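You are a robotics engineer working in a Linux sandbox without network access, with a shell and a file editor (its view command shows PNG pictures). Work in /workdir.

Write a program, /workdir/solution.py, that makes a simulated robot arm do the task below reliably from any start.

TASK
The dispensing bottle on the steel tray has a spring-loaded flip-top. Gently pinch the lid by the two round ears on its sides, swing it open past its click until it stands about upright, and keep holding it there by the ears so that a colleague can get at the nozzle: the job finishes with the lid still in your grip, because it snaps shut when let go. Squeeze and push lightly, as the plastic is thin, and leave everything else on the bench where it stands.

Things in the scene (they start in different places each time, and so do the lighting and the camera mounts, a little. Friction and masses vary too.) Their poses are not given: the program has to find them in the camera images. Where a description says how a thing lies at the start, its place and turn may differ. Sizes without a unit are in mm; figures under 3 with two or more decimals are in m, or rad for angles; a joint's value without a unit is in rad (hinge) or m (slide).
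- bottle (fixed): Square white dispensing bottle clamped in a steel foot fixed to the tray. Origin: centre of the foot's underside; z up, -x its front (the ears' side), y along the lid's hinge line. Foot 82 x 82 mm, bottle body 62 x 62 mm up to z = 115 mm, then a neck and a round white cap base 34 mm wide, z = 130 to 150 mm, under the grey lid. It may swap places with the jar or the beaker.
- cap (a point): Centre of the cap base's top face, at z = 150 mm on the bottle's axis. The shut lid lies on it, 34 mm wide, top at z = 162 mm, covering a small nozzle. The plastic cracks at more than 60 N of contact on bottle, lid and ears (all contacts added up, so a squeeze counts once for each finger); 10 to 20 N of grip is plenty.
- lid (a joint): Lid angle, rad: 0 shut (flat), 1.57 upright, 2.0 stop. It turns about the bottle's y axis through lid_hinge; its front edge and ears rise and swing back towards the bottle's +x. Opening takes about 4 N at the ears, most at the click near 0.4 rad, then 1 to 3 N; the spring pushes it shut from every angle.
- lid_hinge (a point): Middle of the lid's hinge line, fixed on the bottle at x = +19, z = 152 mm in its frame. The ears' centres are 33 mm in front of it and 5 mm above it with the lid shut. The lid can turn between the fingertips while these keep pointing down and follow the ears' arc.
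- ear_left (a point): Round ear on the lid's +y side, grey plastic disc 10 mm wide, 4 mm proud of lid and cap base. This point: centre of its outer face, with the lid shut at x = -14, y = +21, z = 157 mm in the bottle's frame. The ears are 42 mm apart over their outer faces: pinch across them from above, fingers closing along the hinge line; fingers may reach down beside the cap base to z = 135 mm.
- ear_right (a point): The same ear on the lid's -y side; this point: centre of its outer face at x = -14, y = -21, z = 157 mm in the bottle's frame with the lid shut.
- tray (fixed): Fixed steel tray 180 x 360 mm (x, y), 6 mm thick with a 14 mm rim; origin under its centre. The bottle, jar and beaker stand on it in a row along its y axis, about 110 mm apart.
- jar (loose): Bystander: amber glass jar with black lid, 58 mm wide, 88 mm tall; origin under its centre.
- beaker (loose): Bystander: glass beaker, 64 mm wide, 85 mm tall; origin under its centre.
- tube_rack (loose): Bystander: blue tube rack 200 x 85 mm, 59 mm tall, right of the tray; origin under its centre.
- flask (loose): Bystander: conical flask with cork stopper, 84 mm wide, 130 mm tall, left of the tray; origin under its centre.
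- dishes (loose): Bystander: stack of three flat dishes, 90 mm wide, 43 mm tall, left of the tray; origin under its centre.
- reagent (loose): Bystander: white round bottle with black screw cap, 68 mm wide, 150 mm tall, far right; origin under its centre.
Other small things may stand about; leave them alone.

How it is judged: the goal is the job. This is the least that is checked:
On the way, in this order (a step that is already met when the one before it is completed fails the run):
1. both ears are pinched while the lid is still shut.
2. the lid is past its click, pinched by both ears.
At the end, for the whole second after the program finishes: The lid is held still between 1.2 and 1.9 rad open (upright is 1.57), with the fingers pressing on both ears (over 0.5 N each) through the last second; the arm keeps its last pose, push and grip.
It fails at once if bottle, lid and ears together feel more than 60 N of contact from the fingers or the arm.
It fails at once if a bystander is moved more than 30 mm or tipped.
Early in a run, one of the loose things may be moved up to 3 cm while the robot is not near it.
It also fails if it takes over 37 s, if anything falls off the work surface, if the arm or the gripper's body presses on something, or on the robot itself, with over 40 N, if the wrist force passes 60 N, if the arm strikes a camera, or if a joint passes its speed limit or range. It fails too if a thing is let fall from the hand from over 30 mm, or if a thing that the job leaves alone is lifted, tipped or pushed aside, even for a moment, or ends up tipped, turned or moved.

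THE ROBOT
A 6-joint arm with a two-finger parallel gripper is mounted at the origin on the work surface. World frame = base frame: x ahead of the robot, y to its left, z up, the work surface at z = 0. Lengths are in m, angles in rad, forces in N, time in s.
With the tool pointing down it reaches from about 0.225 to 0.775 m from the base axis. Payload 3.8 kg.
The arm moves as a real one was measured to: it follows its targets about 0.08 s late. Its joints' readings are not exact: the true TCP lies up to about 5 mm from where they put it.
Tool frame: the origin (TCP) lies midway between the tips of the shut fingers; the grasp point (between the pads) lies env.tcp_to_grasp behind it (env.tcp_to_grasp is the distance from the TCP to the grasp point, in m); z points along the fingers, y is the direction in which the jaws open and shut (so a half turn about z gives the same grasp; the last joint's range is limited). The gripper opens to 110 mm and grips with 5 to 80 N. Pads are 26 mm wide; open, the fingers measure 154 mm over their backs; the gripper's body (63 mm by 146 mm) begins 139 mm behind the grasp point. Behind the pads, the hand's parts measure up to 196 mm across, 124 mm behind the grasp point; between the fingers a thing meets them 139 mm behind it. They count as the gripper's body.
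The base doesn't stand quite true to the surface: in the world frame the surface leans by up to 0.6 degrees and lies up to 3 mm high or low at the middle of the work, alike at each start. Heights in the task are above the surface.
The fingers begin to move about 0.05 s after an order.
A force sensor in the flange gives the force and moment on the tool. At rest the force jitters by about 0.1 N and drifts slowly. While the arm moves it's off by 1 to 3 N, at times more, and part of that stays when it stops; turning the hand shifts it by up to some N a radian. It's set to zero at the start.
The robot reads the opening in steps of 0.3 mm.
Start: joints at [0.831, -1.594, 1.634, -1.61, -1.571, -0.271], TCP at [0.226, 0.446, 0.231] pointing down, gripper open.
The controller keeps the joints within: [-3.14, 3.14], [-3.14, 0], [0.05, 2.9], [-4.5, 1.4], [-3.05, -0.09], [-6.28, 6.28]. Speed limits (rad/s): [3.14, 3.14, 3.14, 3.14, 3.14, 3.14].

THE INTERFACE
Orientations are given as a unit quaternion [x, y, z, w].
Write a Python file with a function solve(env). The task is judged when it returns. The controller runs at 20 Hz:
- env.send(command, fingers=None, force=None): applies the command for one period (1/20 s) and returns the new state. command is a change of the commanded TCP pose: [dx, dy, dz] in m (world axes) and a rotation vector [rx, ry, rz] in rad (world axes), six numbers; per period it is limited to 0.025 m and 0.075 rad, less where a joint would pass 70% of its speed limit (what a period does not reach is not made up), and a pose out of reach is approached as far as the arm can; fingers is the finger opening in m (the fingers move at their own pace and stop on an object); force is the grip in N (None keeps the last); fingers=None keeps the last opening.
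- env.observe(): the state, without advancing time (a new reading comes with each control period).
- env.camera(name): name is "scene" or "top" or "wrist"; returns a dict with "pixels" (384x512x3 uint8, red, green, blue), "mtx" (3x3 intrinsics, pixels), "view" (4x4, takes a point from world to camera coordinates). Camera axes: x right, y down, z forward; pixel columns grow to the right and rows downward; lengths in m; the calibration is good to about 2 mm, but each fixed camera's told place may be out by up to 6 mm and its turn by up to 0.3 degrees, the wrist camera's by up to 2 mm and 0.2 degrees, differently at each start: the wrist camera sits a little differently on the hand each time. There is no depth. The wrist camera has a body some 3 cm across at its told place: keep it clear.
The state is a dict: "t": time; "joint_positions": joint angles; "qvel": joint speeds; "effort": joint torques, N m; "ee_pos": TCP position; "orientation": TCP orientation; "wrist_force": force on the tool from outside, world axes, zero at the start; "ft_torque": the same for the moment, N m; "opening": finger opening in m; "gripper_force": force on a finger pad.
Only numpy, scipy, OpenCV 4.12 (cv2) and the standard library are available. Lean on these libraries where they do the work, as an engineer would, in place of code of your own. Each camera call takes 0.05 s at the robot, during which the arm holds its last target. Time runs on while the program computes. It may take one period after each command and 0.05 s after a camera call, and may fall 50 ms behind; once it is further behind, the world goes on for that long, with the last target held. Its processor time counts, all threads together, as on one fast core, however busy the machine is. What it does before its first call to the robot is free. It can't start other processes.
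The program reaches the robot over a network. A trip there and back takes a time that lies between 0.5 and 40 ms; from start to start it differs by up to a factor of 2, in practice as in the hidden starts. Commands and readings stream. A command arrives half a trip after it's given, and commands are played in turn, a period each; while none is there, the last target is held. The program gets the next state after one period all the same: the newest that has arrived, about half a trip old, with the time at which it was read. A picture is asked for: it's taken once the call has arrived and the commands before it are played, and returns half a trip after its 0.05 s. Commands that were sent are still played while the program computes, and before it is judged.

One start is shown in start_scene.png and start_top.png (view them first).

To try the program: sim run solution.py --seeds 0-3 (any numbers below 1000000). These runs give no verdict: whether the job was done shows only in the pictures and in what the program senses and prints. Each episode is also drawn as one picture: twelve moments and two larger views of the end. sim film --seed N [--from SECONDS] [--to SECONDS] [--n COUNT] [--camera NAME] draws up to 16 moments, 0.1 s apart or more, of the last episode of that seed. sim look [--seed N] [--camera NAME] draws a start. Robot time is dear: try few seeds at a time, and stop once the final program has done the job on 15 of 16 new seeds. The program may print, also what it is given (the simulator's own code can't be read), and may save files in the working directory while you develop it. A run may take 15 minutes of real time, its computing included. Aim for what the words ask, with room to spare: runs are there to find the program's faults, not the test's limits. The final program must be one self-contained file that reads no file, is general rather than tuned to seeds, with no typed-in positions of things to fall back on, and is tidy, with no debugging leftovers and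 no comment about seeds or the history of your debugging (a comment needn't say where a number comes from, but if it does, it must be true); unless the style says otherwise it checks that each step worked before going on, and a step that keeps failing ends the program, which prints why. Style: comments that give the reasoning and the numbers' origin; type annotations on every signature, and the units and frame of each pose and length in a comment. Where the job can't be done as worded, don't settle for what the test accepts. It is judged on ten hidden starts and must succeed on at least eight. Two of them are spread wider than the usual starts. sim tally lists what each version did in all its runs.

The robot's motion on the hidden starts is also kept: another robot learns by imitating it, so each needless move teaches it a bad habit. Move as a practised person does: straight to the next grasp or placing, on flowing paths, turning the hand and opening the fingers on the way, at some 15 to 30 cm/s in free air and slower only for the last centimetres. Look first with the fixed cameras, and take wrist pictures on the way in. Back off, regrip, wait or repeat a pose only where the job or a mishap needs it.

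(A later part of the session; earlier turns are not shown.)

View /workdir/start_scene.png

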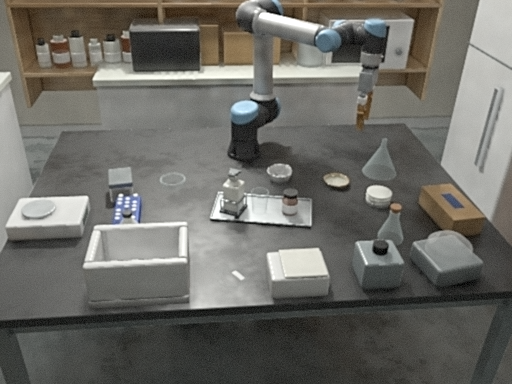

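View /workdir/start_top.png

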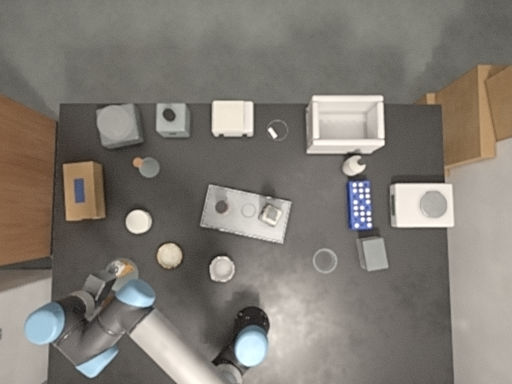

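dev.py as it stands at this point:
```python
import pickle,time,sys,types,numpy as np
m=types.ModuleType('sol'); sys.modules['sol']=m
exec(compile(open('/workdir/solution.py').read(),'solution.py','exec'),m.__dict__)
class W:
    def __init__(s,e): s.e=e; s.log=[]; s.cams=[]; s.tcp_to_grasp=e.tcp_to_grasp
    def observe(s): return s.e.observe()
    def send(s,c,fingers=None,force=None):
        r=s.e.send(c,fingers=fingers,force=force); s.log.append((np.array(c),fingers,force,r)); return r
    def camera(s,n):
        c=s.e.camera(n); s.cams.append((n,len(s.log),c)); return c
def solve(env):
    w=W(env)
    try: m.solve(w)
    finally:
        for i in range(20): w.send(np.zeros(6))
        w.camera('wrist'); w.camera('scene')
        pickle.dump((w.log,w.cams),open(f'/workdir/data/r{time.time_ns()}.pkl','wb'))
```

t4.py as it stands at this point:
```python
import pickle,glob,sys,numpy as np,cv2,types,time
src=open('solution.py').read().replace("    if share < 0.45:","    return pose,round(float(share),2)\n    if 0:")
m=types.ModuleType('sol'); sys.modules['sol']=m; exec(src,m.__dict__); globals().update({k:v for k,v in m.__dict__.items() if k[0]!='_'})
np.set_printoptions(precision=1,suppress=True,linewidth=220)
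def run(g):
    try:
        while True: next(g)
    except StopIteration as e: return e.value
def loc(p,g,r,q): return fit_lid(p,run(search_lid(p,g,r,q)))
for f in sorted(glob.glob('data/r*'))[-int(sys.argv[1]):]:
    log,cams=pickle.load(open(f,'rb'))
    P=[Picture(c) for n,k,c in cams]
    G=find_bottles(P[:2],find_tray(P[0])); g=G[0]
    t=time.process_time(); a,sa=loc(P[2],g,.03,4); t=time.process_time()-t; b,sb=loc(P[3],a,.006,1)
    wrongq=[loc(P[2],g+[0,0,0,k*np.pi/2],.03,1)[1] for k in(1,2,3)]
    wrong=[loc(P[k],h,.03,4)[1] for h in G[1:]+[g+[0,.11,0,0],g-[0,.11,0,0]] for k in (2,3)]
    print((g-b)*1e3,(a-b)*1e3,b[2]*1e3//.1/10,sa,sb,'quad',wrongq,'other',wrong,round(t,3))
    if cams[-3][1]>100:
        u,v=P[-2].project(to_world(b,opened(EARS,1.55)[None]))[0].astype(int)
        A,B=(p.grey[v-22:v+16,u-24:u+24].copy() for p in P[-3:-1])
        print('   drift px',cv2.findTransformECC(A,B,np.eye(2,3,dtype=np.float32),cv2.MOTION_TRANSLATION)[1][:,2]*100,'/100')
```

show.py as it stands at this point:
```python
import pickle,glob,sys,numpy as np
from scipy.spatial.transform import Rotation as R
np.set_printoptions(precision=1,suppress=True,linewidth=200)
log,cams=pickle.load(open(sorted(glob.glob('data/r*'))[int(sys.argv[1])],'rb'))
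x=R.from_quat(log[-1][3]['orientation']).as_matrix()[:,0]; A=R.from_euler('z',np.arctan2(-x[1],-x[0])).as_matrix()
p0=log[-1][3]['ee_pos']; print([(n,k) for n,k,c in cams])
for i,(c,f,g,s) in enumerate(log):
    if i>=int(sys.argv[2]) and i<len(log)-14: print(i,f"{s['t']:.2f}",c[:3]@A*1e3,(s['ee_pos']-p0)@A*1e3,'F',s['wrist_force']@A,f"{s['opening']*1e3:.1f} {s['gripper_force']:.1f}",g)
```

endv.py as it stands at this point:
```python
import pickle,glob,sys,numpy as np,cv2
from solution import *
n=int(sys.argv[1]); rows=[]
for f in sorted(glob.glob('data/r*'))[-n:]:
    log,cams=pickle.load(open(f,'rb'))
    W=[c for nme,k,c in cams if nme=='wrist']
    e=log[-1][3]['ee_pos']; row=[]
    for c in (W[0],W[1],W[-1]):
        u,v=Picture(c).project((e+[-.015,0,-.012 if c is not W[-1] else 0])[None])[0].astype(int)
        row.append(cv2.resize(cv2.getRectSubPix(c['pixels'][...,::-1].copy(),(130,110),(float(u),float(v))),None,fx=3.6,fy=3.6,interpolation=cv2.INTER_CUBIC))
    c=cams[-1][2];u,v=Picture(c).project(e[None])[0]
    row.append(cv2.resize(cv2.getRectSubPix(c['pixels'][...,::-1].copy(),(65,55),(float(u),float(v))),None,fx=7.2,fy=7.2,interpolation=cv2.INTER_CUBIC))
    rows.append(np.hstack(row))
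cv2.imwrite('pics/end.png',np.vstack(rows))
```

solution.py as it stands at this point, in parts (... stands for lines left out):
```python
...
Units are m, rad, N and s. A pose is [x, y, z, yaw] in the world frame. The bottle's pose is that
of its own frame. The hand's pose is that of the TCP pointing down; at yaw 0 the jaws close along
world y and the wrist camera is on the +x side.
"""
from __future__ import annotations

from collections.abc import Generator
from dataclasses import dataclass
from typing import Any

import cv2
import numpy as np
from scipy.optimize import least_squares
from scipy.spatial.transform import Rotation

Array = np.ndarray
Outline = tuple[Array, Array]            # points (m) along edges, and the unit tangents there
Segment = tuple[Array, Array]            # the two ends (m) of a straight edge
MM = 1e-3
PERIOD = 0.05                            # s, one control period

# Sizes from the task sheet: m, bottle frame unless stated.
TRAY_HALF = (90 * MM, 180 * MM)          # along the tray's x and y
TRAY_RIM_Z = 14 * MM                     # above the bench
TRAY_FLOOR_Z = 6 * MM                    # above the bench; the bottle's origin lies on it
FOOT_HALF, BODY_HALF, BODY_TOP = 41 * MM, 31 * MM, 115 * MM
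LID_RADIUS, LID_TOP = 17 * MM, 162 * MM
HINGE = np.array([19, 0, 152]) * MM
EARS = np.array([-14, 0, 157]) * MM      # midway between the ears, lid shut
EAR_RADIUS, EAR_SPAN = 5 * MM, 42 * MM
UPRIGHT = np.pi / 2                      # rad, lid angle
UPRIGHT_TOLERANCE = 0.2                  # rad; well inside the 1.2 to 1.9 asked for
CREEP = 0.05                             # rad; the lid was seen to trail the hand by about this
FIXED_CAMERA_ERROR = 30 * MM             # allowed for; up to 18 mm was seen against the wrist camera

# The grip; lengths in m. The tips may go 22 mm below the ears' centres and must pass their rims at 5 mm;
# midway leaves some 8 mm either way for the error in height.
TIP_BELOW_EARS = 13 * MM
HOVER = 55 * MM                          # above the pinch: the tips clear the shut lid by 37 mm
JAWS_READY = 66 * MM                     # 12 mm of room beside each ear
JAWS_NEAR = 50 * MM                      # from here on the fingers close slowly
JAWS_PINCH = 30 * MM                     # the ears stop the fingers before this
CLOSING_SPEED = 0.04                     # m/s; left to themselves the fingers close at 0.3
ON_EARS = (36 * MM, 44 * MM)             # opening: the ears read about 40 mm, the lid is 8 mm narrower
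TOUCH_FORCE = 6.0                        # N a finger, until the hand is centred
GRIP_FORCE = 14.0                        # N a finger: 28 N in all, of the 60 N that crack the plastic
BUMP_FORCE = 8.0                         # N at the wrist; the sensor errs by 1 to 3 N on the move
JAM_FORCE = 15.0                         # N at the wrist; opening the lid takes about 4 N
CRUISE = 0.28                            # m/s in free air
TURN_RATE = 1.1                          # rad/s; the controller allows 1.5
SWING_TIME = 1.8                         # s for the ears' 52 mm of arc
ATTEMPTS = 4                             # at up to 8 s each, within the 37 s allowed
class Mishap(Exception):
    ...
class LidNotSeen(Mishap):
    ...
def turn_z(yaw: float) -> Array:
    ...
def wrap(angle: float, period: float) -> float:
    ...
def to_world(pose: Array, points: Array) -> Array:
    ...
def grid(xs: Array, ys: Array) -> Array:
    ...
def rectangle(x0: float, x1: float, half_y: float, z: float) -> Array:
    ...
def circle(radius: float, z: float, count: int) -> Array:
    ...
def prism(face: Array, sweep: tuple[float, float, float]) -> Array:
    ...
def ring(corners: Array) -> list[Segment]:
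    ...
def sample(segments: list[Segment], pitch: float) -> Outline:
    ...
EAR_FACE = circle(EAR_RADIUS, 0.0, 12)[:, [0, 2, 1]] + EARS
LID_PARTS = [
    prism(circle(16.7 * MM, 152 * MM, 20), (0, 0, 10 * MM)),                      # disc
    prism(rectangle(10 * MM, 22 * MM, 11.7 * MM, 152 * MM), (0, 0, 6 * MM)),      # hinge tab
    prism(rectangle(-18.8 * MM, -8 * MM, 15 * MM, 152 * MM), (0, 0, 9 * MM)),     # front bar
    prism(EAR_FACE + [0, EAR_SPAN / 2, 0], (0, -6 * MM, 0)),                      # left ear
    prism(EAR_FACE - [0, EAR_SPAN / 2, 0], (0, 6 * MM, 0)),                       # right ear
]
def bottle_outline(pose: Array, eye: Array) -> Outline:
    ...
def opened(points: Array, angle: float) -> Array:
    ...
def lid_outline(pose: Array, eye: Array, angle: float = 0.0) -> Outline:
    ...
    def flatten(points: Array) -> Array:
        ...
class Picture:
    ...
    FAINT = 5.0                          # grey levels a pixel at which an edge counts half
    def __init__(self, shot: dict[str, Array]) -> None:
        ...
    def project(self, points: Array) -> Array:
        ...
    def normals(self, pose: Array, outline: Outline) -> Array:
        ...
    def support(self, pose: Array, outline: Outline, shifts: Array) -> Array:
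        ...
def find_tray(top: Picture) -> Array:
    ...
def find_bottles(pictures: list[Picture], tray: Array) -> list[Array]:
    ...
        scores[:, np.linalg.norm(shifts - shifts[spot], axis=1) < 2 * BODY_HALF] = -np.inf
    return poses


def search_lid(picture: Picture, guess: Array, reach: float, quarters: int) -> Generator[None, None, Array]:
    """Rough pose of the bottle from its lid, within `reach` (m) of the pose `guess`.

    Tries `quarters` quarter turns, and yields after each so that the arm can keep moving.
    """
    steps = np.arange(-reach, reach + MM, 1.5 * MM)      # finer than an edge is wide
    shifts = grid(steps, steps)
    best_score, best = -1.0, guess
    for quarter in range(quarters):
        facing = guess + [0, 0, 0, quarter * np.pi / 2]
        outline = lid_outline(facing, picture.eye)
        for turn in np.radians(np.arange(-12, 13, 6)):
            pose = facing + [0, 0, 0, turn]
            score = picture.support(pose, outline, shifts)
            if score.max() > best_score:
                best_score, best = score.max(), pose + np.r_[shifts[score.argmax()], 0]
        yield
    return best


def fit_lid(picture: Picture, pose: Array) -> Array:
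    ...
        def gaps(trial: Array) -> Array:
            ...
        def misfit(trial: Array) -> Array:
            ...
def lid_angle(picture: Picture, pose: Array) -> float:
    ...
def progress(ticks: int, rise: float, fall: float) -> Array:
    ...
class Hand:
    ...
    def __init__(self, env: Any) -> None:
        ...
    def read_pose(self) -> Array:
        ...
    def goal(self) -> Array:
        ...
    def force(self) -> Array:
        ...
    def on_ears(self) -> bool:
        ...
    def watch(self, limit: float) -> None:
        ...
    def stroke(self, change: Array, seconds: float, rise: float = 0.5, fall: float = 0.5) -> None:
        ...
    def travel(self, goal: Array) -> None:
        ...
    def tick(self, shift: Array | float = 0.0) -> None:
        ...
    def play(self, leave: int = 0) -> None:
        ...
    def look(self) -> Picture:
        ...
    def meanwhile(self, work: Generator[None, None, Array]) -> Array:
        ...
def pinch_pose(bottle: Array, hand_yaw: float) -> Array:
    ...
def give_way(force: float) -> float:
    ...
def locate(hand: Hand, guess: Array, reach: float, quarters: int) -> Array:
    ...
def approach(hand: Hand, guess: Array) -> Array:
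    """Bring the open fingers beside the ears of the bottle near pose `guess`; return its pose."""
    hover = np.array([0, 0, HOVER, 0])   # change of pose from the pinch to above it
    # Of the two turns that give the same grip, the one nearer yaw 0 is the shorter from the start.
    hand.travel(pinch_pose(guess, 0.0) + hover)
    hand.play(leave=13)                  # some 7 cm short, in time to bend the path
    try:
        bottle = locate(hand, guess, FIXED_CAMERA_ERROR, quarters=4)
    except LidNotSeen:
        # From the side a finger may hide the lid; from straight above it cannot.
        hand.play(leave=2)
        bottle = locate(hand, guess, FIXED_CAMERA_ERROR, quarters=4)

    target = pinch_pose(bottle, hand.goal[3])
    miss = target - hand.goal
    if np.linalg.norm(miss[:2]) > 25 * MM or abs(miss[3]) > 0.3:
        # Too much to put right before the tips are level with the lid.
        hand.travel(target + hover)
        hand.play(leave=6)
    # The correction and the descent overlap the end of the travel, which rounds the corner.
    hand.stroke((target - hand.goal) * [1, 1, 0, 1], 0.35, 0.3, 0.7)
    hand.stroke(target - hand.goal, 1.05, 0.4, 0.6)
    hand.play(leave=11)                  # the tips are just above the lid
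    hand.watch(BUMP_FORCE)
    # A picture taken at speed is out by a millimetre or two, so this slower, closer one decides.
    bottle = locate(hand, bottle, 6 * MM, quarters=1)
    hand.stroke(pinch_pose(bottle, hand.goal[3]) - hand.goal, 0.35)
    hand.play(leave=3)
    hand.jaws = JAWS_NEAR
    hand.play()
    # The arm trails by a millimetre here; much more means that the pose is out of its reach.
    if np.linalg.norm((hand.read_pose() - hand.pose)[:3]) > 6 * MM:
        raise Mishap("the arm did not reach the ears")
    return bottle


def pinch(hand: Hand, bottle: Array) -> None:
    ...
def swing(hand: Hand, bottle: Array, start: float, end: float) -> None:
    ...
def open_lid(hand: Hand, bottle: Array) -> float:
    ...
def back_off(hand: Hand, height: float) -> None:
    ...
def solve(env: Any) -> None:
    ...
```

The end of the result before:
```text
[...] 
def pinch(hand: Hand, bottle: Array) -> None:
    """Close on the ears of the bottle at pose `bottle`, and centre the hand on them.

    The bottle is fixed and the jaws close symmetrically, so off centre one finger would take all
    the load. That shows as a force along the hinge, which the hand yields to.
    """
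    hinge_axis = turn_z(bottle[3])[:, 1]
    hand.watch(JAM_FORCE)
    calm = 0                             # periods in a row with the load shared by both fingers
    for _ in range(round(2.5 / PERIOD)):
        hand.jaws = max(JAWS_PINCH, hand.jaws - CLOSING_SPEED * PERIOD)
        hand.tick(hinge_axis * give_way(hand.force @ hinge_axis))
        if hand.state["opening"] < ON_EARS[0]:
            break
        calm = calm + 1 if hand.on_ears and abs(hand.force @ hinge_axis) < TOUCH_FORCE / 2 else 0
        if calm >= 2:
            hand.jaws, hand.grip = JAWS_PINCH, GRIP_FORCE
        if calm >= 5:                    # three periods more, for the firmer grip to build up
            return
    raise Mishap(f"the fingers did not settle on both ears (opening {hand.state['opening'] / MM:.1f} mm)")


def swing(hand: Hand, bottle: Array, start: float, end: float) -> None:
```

```bash
cd /workdir; python3 - <<'E'
s=open('solution.py').read()
def rep(a,b):
    global s
    assert s.count(a)==1,a
    s=s.replace(a,b)
rep("from dataclasses import dataclass\n","")
rep("LID_RADIUS, LID_TOP = 17 * MM, 162 * MM","LID_RADIUS = 17 * MM"); assert 'LID_TOP' not in s
rep("the one nearer yaw 0 is the shorter from the start.","take the one that the base's swing helps with.")
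rep("""# The grip; lengths in m. The tips may go 22 mm below the ears' centres and must pass their rims at 5 mm;
# midway leaves""","""# The grip; lengths in m. The tips may go 22 mm below the ears' centres and must pass their rims
# at 5 mm; midway leaves""")
rep("and yields after each so that","and yields between slices of work so that")
rep("0]\n        yield\n","0]\n        if quarter % 2 == 0:             # two quarters take about a period\n            yield\n")
rep("[1, 1, 0, 1], 0.35, 0.3, 0.7)","[1, 1, 0, 1], 0.45, 0.3, 0.7)")
rep("hand.goal, 1.05, 0.4, 0.6)","hand.goal, 1.1, 0.45, 0.55)")
rep("allowed for; up to 18 mm was seen against the wrist camera","m, allowed for; about 18 mm was the most seen in practice")
open('solution.py','w').write(s)
E
sim run dev.py --seeds 20-21; python3 t4.py 2; python3 show.py -1 22 | head -48; python3 endv.py 2
```

View /workdir/pics/end.png

```text
seed 20: ran (9.12 s, 0.1 s of it while the program computed)
  peaks (forces smoothed over 0.04 s; joint_speed as a share of its limit): {'wrist_N': 6.99, 'joint_speed': 0.19}
  printed:
    Holding the lid by its ears, 1.55 rad open.
seed 21: ran (8.87 s, 0.08 s of it while the program computed)
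  peaks (forces smoothed over 0.04 s; joint_speed as a share of its limit): {'wrist_N': 7.04, 'joint_speed': 0.2}
  printed:
    Holding the lid by its ears, 1.55 rad open.
seed 20 drawn, picture: /workdir/pics/film_24_20.png
seed 21 drawn, picture: /workdir/pics/film_24_21.png
2 run
[('top', 0), ('scene', 0), ('wrist', 40), ('wrist', 54), ('wrist', 124), ('wrist', 144), ('scene', 144)]
22 1.38 [  6.9 -12.   -0.6] [-199.5  279.5   40.9] F [ 1.6 -0.6  0. ] 66.1 0.0 6.0
23 1.43 [  6.9 -12.   -0.6] [-192.6  267.5   40.3] F [ 2.5 -0.3  0.6] 66.1 0.0 6.0
24 1.48 [  6.9 -12.   -0.6] [-185.7  255.4   39.7] F [2.2 0.2 0.5] 66.1 0.0 6.0
25 1.53 [  6.9 -12.   -0.6] [-178.8  243.4   39. ] F [ 2.2 -0.9  0.4] 66.1 0.0 6.0
26 1.58 [  6.9 -12.   -0.6] [-171.9  231.4   38.4] F [ 1.2 -1.1  0. ] 66.1 0.0 6.0
27 1.63 [  6.9 -12.   -0.6] [-165.   219.3   37.8] F [ 1.9 -1.2 -0.7] 66.1 0.0 6.0
28 1.68 [  6.9 -12.   -0.6] [-158.1  207.3   37.1] F [ 1.6 -0.  -0.2] 66.1 0.0 6.0
29 1.73 [  6.9 -12.   -0.6] [-151.2  195.3   36.5] F [ 1.8 -0.4  0.3] 66.1 0.0 6.0
30 1.78 [  6.9 -12.   -0.6] [-144.3  183.2   35.9] F [2.7 1.  0.5] 66.1 0.0 6.0
31 1.83 [  6.9 -12.   -0.6] [-137.4  171.2   35.2] F [ 2.3  0.9 -0. ] 66.1 0.0 6.0
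32 1.88 [  6.9 -12.   -0.6] [-130.5  159.2   34.6] F [3.  0.6 0.5] 66.1 0.0 6.0
33 1.93 [  6.9 -12.   -0.6] [-123.6  147.1   34. ] F [ 3.2 -0.3 -0.4] 66.1 0.0 6.0
34 1.98 [  6.9 -12.   -0.6] [-116.7  135.1   33.3] F [ 3.  -0.6  1.6] 66.1 0.0 6.0
35 2.03 [  6.9 -12.   -0.6] [-109.8  123.1   32.7] F [ 3.2 -0.8  0.8] 66.1 0.0 6.0
36 2.08 [  6.9 -12.   -0.6] [-102.9  111.    32.1] F [ 4.  -0.9  0.4] 66.1 0.0 6.0
37 2.13 [  6.9 -12.   -0.6] [-96.   99.   31.4] F [ 3.4 -1.1  0.2] 66.1 0.0 6.0
38 2.18 [  6.7 -11.7  -0.6] [-89.1  87.   30.8] F [ 2.3 -1.3  1. ] 66.1 0.0 6.0
39 2.23 [  6.5 -11.3  -0.6] [-82.3  75.1  30.2] F [ 3.4 -0.6  0.6] 66.1 0.0 6.0
40 2.36 [  6.1 -10.6  -0.6] [-70.6  54.1  28.6] F [ 2.  -1.7 -0.1] 66.1 0.0 6.0
41 2.41 [ 5.6 -9.7 -0.5] [-67.9  49.8  28.6] F [1.1 2.7 0.6] 66.1 0.0 6.0
42 2.46 [ 5.  -8.8 -0.5] [-63.   41.5  28.4] F [2.5 0.1 0.8] 66.1 0.0 6.0
43 2.51 [ 4.3 -7.5 -0.4] [-57.7  32.3  28. ] F [ 2.9 -0.8  0.1] 66.1 0.0 6.0
44 2.56 [ 3.3 -5.5 -0.6] [-52.8  23.8  27.4] F [ 3.2 -1.5 -0.1] 66.1 0.0 6.0
45 2.61 [ 2.2 -3.7 -1. ] [-48.7  16.5  26.8] F [ 3.5 -2.7  0.2] 66.1 0.0 6.0
46 2.66 [ 1.6 -2.6 -1.6] [-45.6  11.1  26. ] F [ 3.2 -1.3  0. ] 66.1 0.0 6.0
47 2.71 [ 1.1 -1.8 -2.3] [-43.3   7.4  24.8] F [ 3.9 -1.2  0.9] 66.1 0.0 6.0
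48 2.76 [ 0.7 -1.2 -3.1] [-41.7   4.8  23.2] F [ 3.5 -1.1  1.7] 66.1 0.0 6.0
49 2.81 [ 0.5 -0.8 -3.8] [-40.6   3.1  20.8] F [ 3.2 -0.8  1.3] 66.1 0.0 6.0
50 2.86 [ 0.3 -0.5 -4.4] [-39.9   2.   17.6] F [ 3.8 -1.4  1. ] 66.1 0.0 6.0
51 2.91 [ 0.1 -0.2 -4.8] [-39.4   1.2  13.9] F [ 3.1 -1.   1.6] 66.1 0.0 6.0
52 2.96 [ 0. -0. -5.] [-39.1   0.8   9.5] F [ 3.7 -1.   1.4] 66.1 0.0 6.0
53 3.01 [ 0.  0. -5.] [-39.    0.6   4.7] F [ 2.8 -1.4  0.7] 66.1 0.0 6.0
54 3.13 [ 0.   0.  -4.8] [-39.2   0.6  -4.4] F [ 2.7 -0.9  0.8] 66.1 0.0 6.0
55 3.18 [ 0.   0.  -4.5] [-38.9   0.5  -6.2] F [ 3. -1.  2.] 66.1 0.0 6.0
56 3.23 [-0.  0. -4.] [-38.8   0.5  -9.9] F [ 2.8 -1.4  1.1] 66.1 0.0 6.0
57 3.28 [-0.   0.  -3.3] [-39.    0.5 -14.1] F [ 3.2 -1.1  0.4] 66.1 0.0 6.0
58 3.33 [-0.1  0.1 -2.6] [-39.    0.6 -18.1] F [ 3.1 -1.   0.5] 66.1 0.0 6.0
59 3.38 [-0.1  0.1 -1.9] [-39.1   0.7 -21.3] F [ 2.9 -0.6  0.5] 66.1 0.0 6.0
60 3.43 [-0.1  0.1 -1.3] [-39.2   0.8 -23.8] F [ 3.2 -1.6  0.6] 66.1 0.0 6.0
61 3.48 [-0.   0.  -0.9] [-39.3   0.8 -25.7] F [ 3.3 -1.   0.5] 66.1 0.0 6.0
62 3.53 [-0.   0.  -0.5] [-39.4   0.9 -26.9] F [ 3.  -1.2  0.4] 66.1 0.0 6.0
63 3.58 [ 0.   0.  -0.2] [-39.4   0.9 -27.8] F [ 2.8 -1.6  0.5] 63.0 0.0 6.0
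64 3.63 [ 0.  0. -0.] [-39.4   0.9 -28.2] F [ 3.2 -1.4  0.7] 54.8 0.0 6.0
65 3.68 [0. 0. 0.] [-39.4   0.9 -28.4] F [ 3.  -1.3  0.7] 51.7 0.0 6.0
66 3.73 [0. 0. 0.] [-39.4   0.9 -28.5] F [ 3.3 -1.8  0.8] 49.9 0.0 6.0
67 3.78 [0. 0. 0.] [-39.4   0.9 -28.5] F [ 3.  -1.4  0.9] 47.7 0.0 6.0
68 3.83 [0. 0. 0.] [-39.4   0.9 -28.5] F [ 2.9 -1.5  0.9] 45.9 0.0 6.0
Traceback (most recent call last):
  File "/workdir/t4.py", line 14, in <module>
    t=time.process_time(); a,sa=loc(P[2],g,.03,4); t=time.process_time()-t; b,sb=loc(P[3],a,.006,1)
                           ^^^^
ValueError: too many values to unpack (expected 2)
Exception ignored on flushing sys.stdout:
BrokenPipeError: [Errno 32] Broken pipe
```

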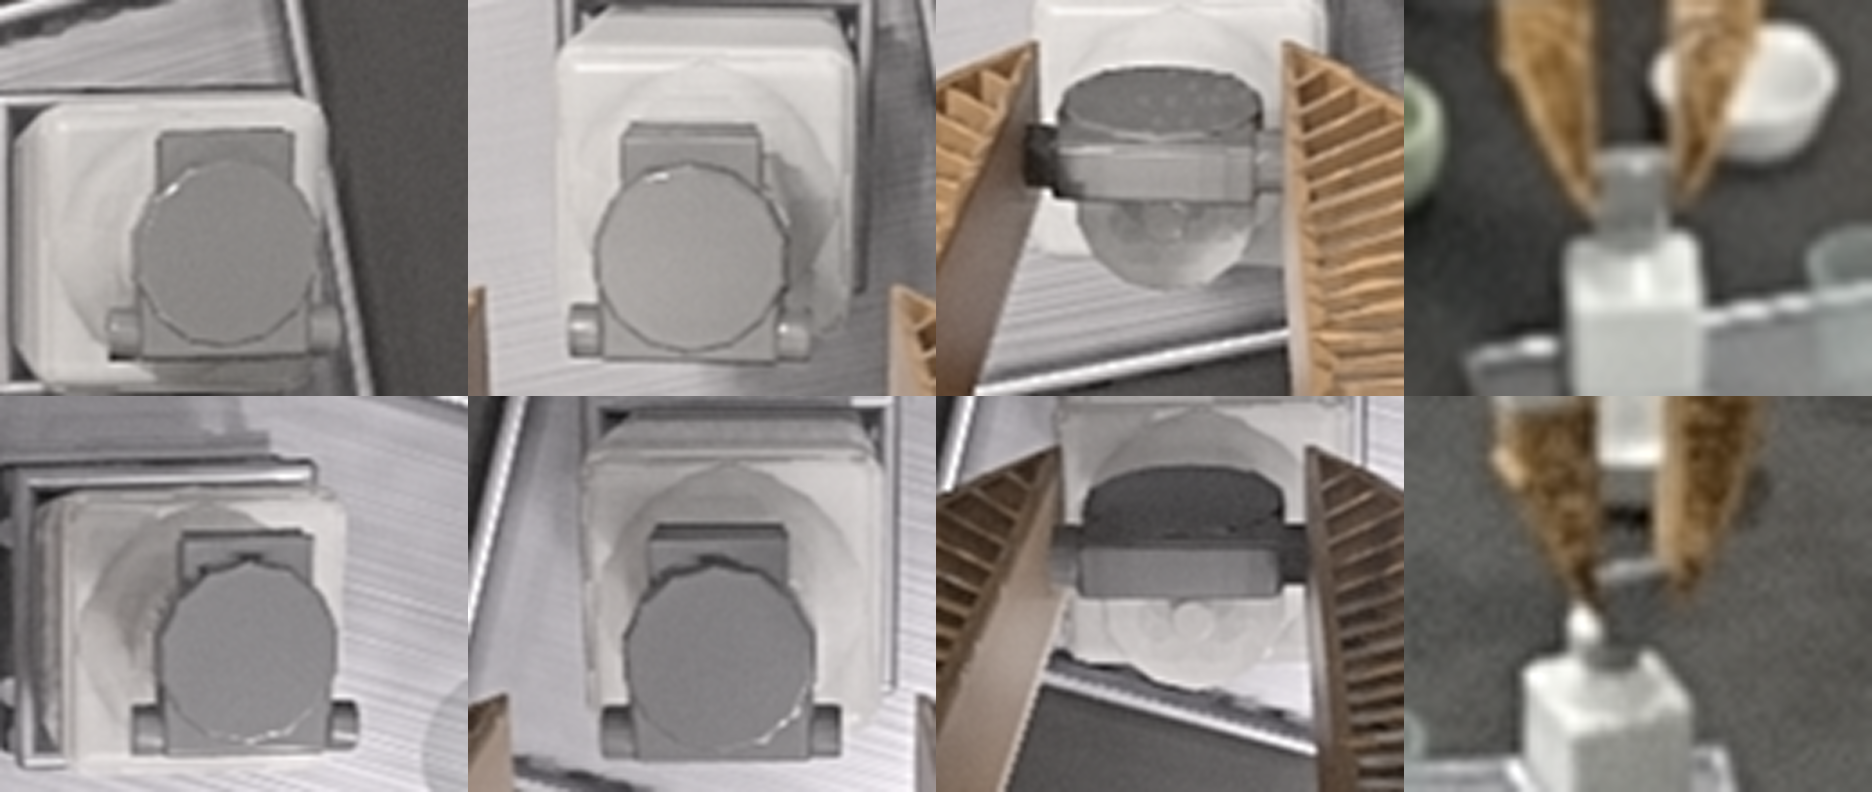

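```bash
cd /workdir; sim run solution.py --seeds 100-107
```

```text
seed 100: ran (7.82 s, 0.11 s of it while the program computed)
  peaks (forces smoothed over 0.04 s; joint_speed as a share of its limit): {'wrist_N': 7.2, 'joint_speed': 0.18}
  printed:
    Holding the lid by its ears, 1.55 rad open.
seed 101: ran (8.22 s, 0.11 s of it while the program computed)
  peaks (forces smoothed over 0.04 s; joint_speed as a share of its limit): {'wrist_N': 7.29, 'joint_speed': 0.22}
  printed:
    Holding the lid by its ears, 1.55 rad open.
seed 102: ran (7.5 s, 0.12 s of it while the program computed)
  peaks (forces smoothed over 0.04 s; joint_speed as a share of its limit): {'wrist_N': 7.23, 'joint_speed': 0.2}
  printed:
    Holding the lid by its ears, 1.55 rad open.
seed 103: ran (7.48 s, 0.11 s of it while the program computed)
  peaks (forces smoothed over 0.04 s; joint_speed as a share of its limit): {'wrist_N': 6.9, 'joint_speed': 0.34}
  printed:
    Holding the lid by its ears, 1.55 rad open.
seed 104: ran (7.87 s, 0.07 s of it while the program computed)
  peaks (forces smoothed over 0.04 s; joint_speed as a share of its limit): {'wrist_N': 6.93, 'joint_speed': 0.2}
  printed:
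    Holding the lid by its ears, 1.55 rad open.
seed 105: ran (7.62 s, 0.12 s of it while the program computed)
  peaks (forces smoothed over 0.04 s; joint_speed as a share of its limit): {'wrist_N': 7.18, 'joint_speed': 0.22}
  printed:
    Holding the lid by its ears, 1.55 rad open.
seed 106: ran (7.66 s, 0.09 s of it while the program computed)
  peaks (forces smoothed over 0.04 s; joint_speed as a share of its limit): {'wrist_N': 7.12, 'joint_speed': 0.2}
  printed:
    Holding the lid by its ears, 1.55 rad open.
seed 107: ran (8.01 s, 0.08 s of it while the program computed)
  peaks (forces smoothed over 0.04 s; joint_speed as a share of its limit): {'wrist_N': 7.05, 'joint_speed': 0.23}
  printed:
    Holding the lid by its ears, 1.55 rad open.
seed 100 drawn, picture: /workdir/pics/film_32_100.png
seed 101 drawn, picture: /workdir/pics/film_32_101.png
seed 102 drawn, picture: /workdir/pics/film_32_102.png
seed 103 drawn, picture: /workdir/pics/film_32_103.png
seed 104 drawn, picture: /workdir/pics/film_32_104.png
seed 105 drawn, picture: /workdir/pics/film_32_105.png
seed 106 drawn, picture: /workdir/pics/film_32_106.png
seed 107 drawn, picture: /workdir/pics/film_32_107.png
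8 run
```

```bash
cd /workdir; sim run solution.py --seeds 108-115 | grep -v drawn; sim tally solution.py; python3 -c "
import cv2,glob,numpy as np
F=[glob.glob(f'pics/film_*_{s}.png')[0] for s in range(100,116)]
I=[cv2.imread(f) for f in F]
A=[cv2.resize(i[675+170:675+370,160:400],None,fx=1.8,fy=1.8,interpolation=cv2.INTER_CUBIC) for i in I]
cv2.imwrite('pics/fin.png',np.vstack([np.hstack(A[k:k+4]) for k in range(0,16,4)]))
B=[cv2.resize(np.hstack([i[50:190,30:290],i[500:640,930:1190]]),None,fx=.95,fy=.95) for i in I]
cv2.imwrite('pics/fin2.png',np.vstack([np.hstack(B[k:k+2]) for k in range(0,16,2)]))"
```

View /workdir/pics/fin.png

View /workdir/pics/fin2.png

```text
seed 108: ran (7.84 s, 0.11 s of it while the program computed)
  peaks (forces smoothed over 0.04 s; joint_speed as a share of its limit): {'wrist_N': 7.19, 'joint_speed': 0.23}
  printed:
    Holding the lid by its ears, 1.55 rad open.
seed 109: ran (7.8 s, 0.12 s of it while the program computed)
  peaks (forces smoothed over 0.04 s; joint_speed as a share of its limit): {'wrist_N': 7.4, 'joint_speed': 0.22}
  printed:
    Holding the lid by its ears, 1.55 rad open.
seed 110: ran (7.21 s, 0.07 s of it while the program computed)
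  peaks (forces smoothed over 0.04 s; joint_speed as a share of its limit): {'wrist_N': 6.83, 'joint_speed': 0.2}
  printed:
    Holding the lid by its ears, 1.55 rad open.
seed 111: ran (7.77 s, 0.05 s of it while the program computed)
  peaks (forces smoothed over 0.04 s; joint_speed as a share of its limit): {'wrist_N': 6.79, 'joint_speed': 0.23}
  printed:
    Holding the lid by its ears, 1.55 rad open.
seed 112: ran (7.32 s, 0.07 s of it while the program computed)
  peaks (forces smoothed over 0.04 s; joint_speed as a share of its limit): {'wrist_N': 6.77, 'joint_speed': 0.18}
  printed:
    Holding the lid by its ears, 1.55 rad open.
seed 113: ran (8.26 s, 0.07 s of it while the program computed)
  peaks (forces smoothed over 0.04 s; joint_speed as a share of its limit): {'wrist_N': 7.32, 'joint_speed': 0.27}
  printed:
    Holding the lid by its ears, 1.55 rad open.
seed 114: ran (7.97 s, 0.07 s of it while the program computed)
  peaks (forces smoothed over 0.04 s; joint_speed as a share of its limit): {'wrist_N': 6.77, 'joint_speed': 0.24}
  printed:
    Holding the lid by its ears, 1.55 rad open.
seed 115: ran (8.0 s, 0.05 s of it while the program computed)
  peaks (forces smoothed over 0.04 s; joint_speed as a share of its limit): {'wrist_N': 7.1, 'joint_speed': 0.21}
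  printed:
    Holding the lid by its ears, 1.55 rad open.
8 run
version 1, grab.py: 2 runs, on seeds 1-2; peak wrist force 0 N, highest fall 0 mm, largest shift of a thing to be left alone 0 mm
version 2, survey.py: 1 runs, on seeds 2; peak wrist force 1 N, highest fall 0 mm, largest shift of a thing to be left alone 0 mm
version 3, grab.py: 12 runs, on seeds 3-14; peak wrist force 0 N, highest fall 0 mm, largest shift of a thing to be left alone 0 mm
version 4, dev.py: 7 runs, on seeds 1-3,8-9,20-21; peak wrist force 9 N, highest fall 0 mm, largest shift of a thing to be left alone 0 mm
version 5, faultA.py: 1 runs, on seeds 5; peak wrist force 7 N, highest fall 0 mm, largest shift of a thing to be left alone 0 mm
version 6, faultB.py: 1 runs, on seeds 6; peak wrist force 7 N, highest fall 0 mm, largest shift of a thing to be left alone 0 mm
version 7, solution.py as it stands: 16 runs, on seeds 100-115; peak wrist force 7 N, highest fall 0 mm, largest shift of a thing to be left alone 0 mm
```

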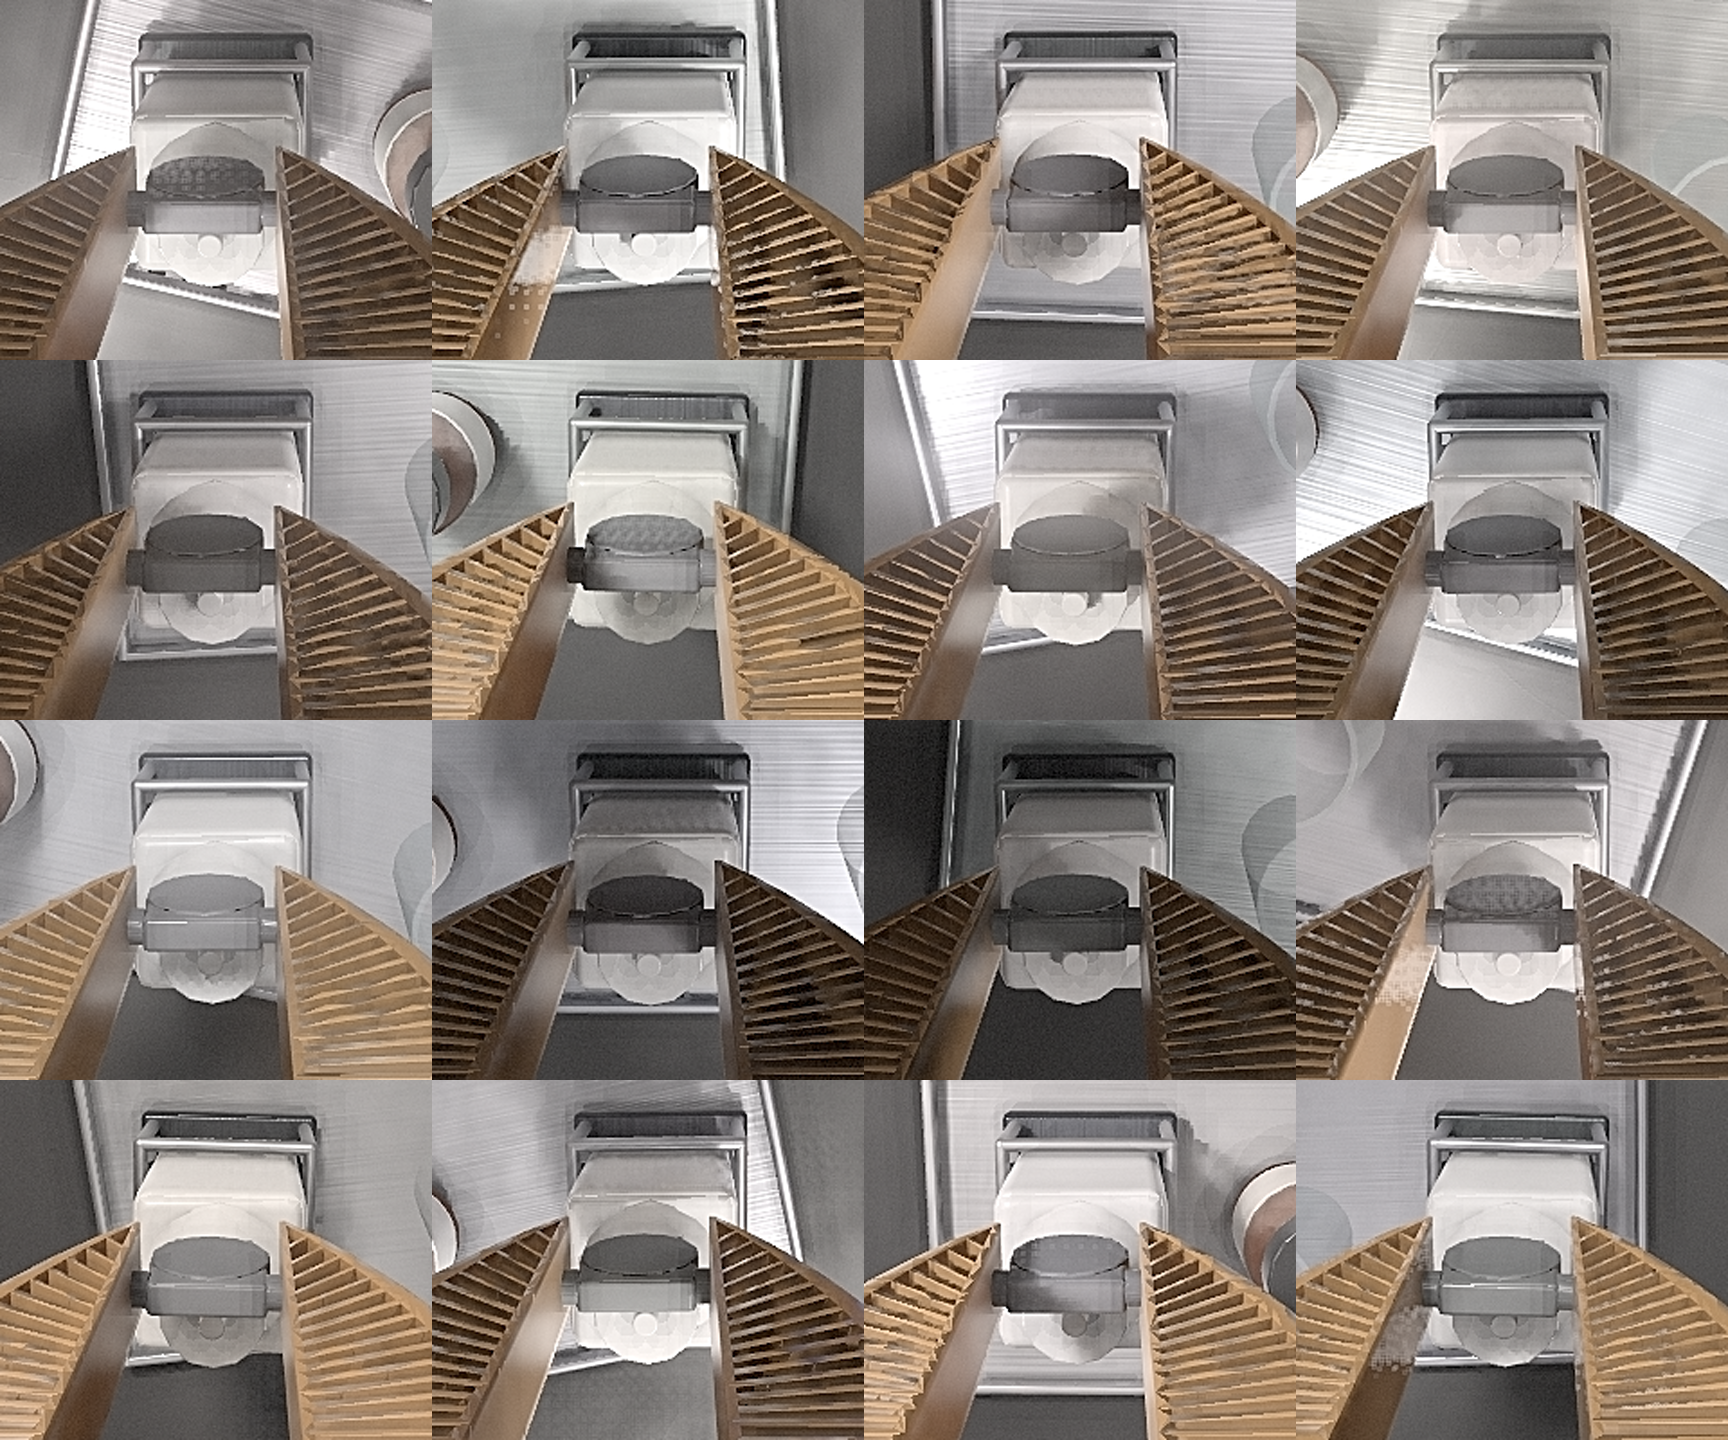

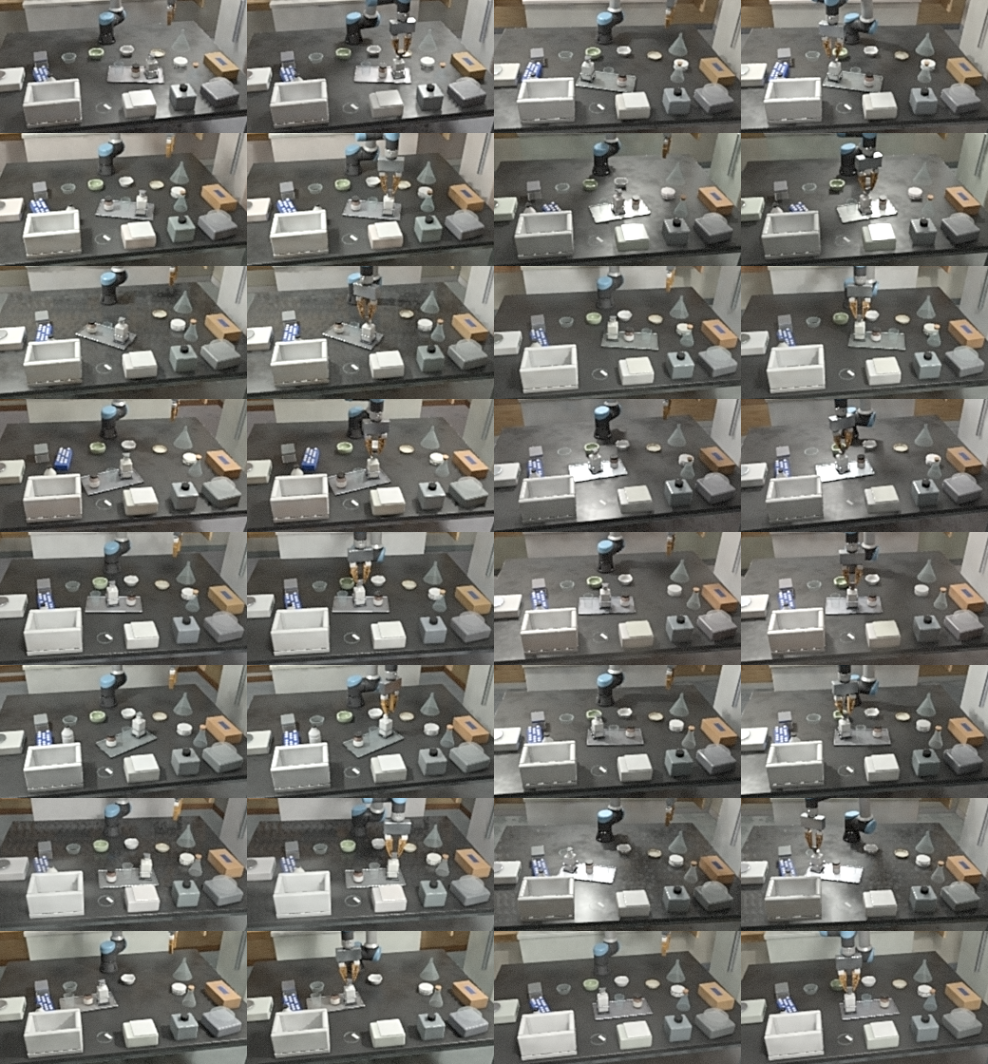

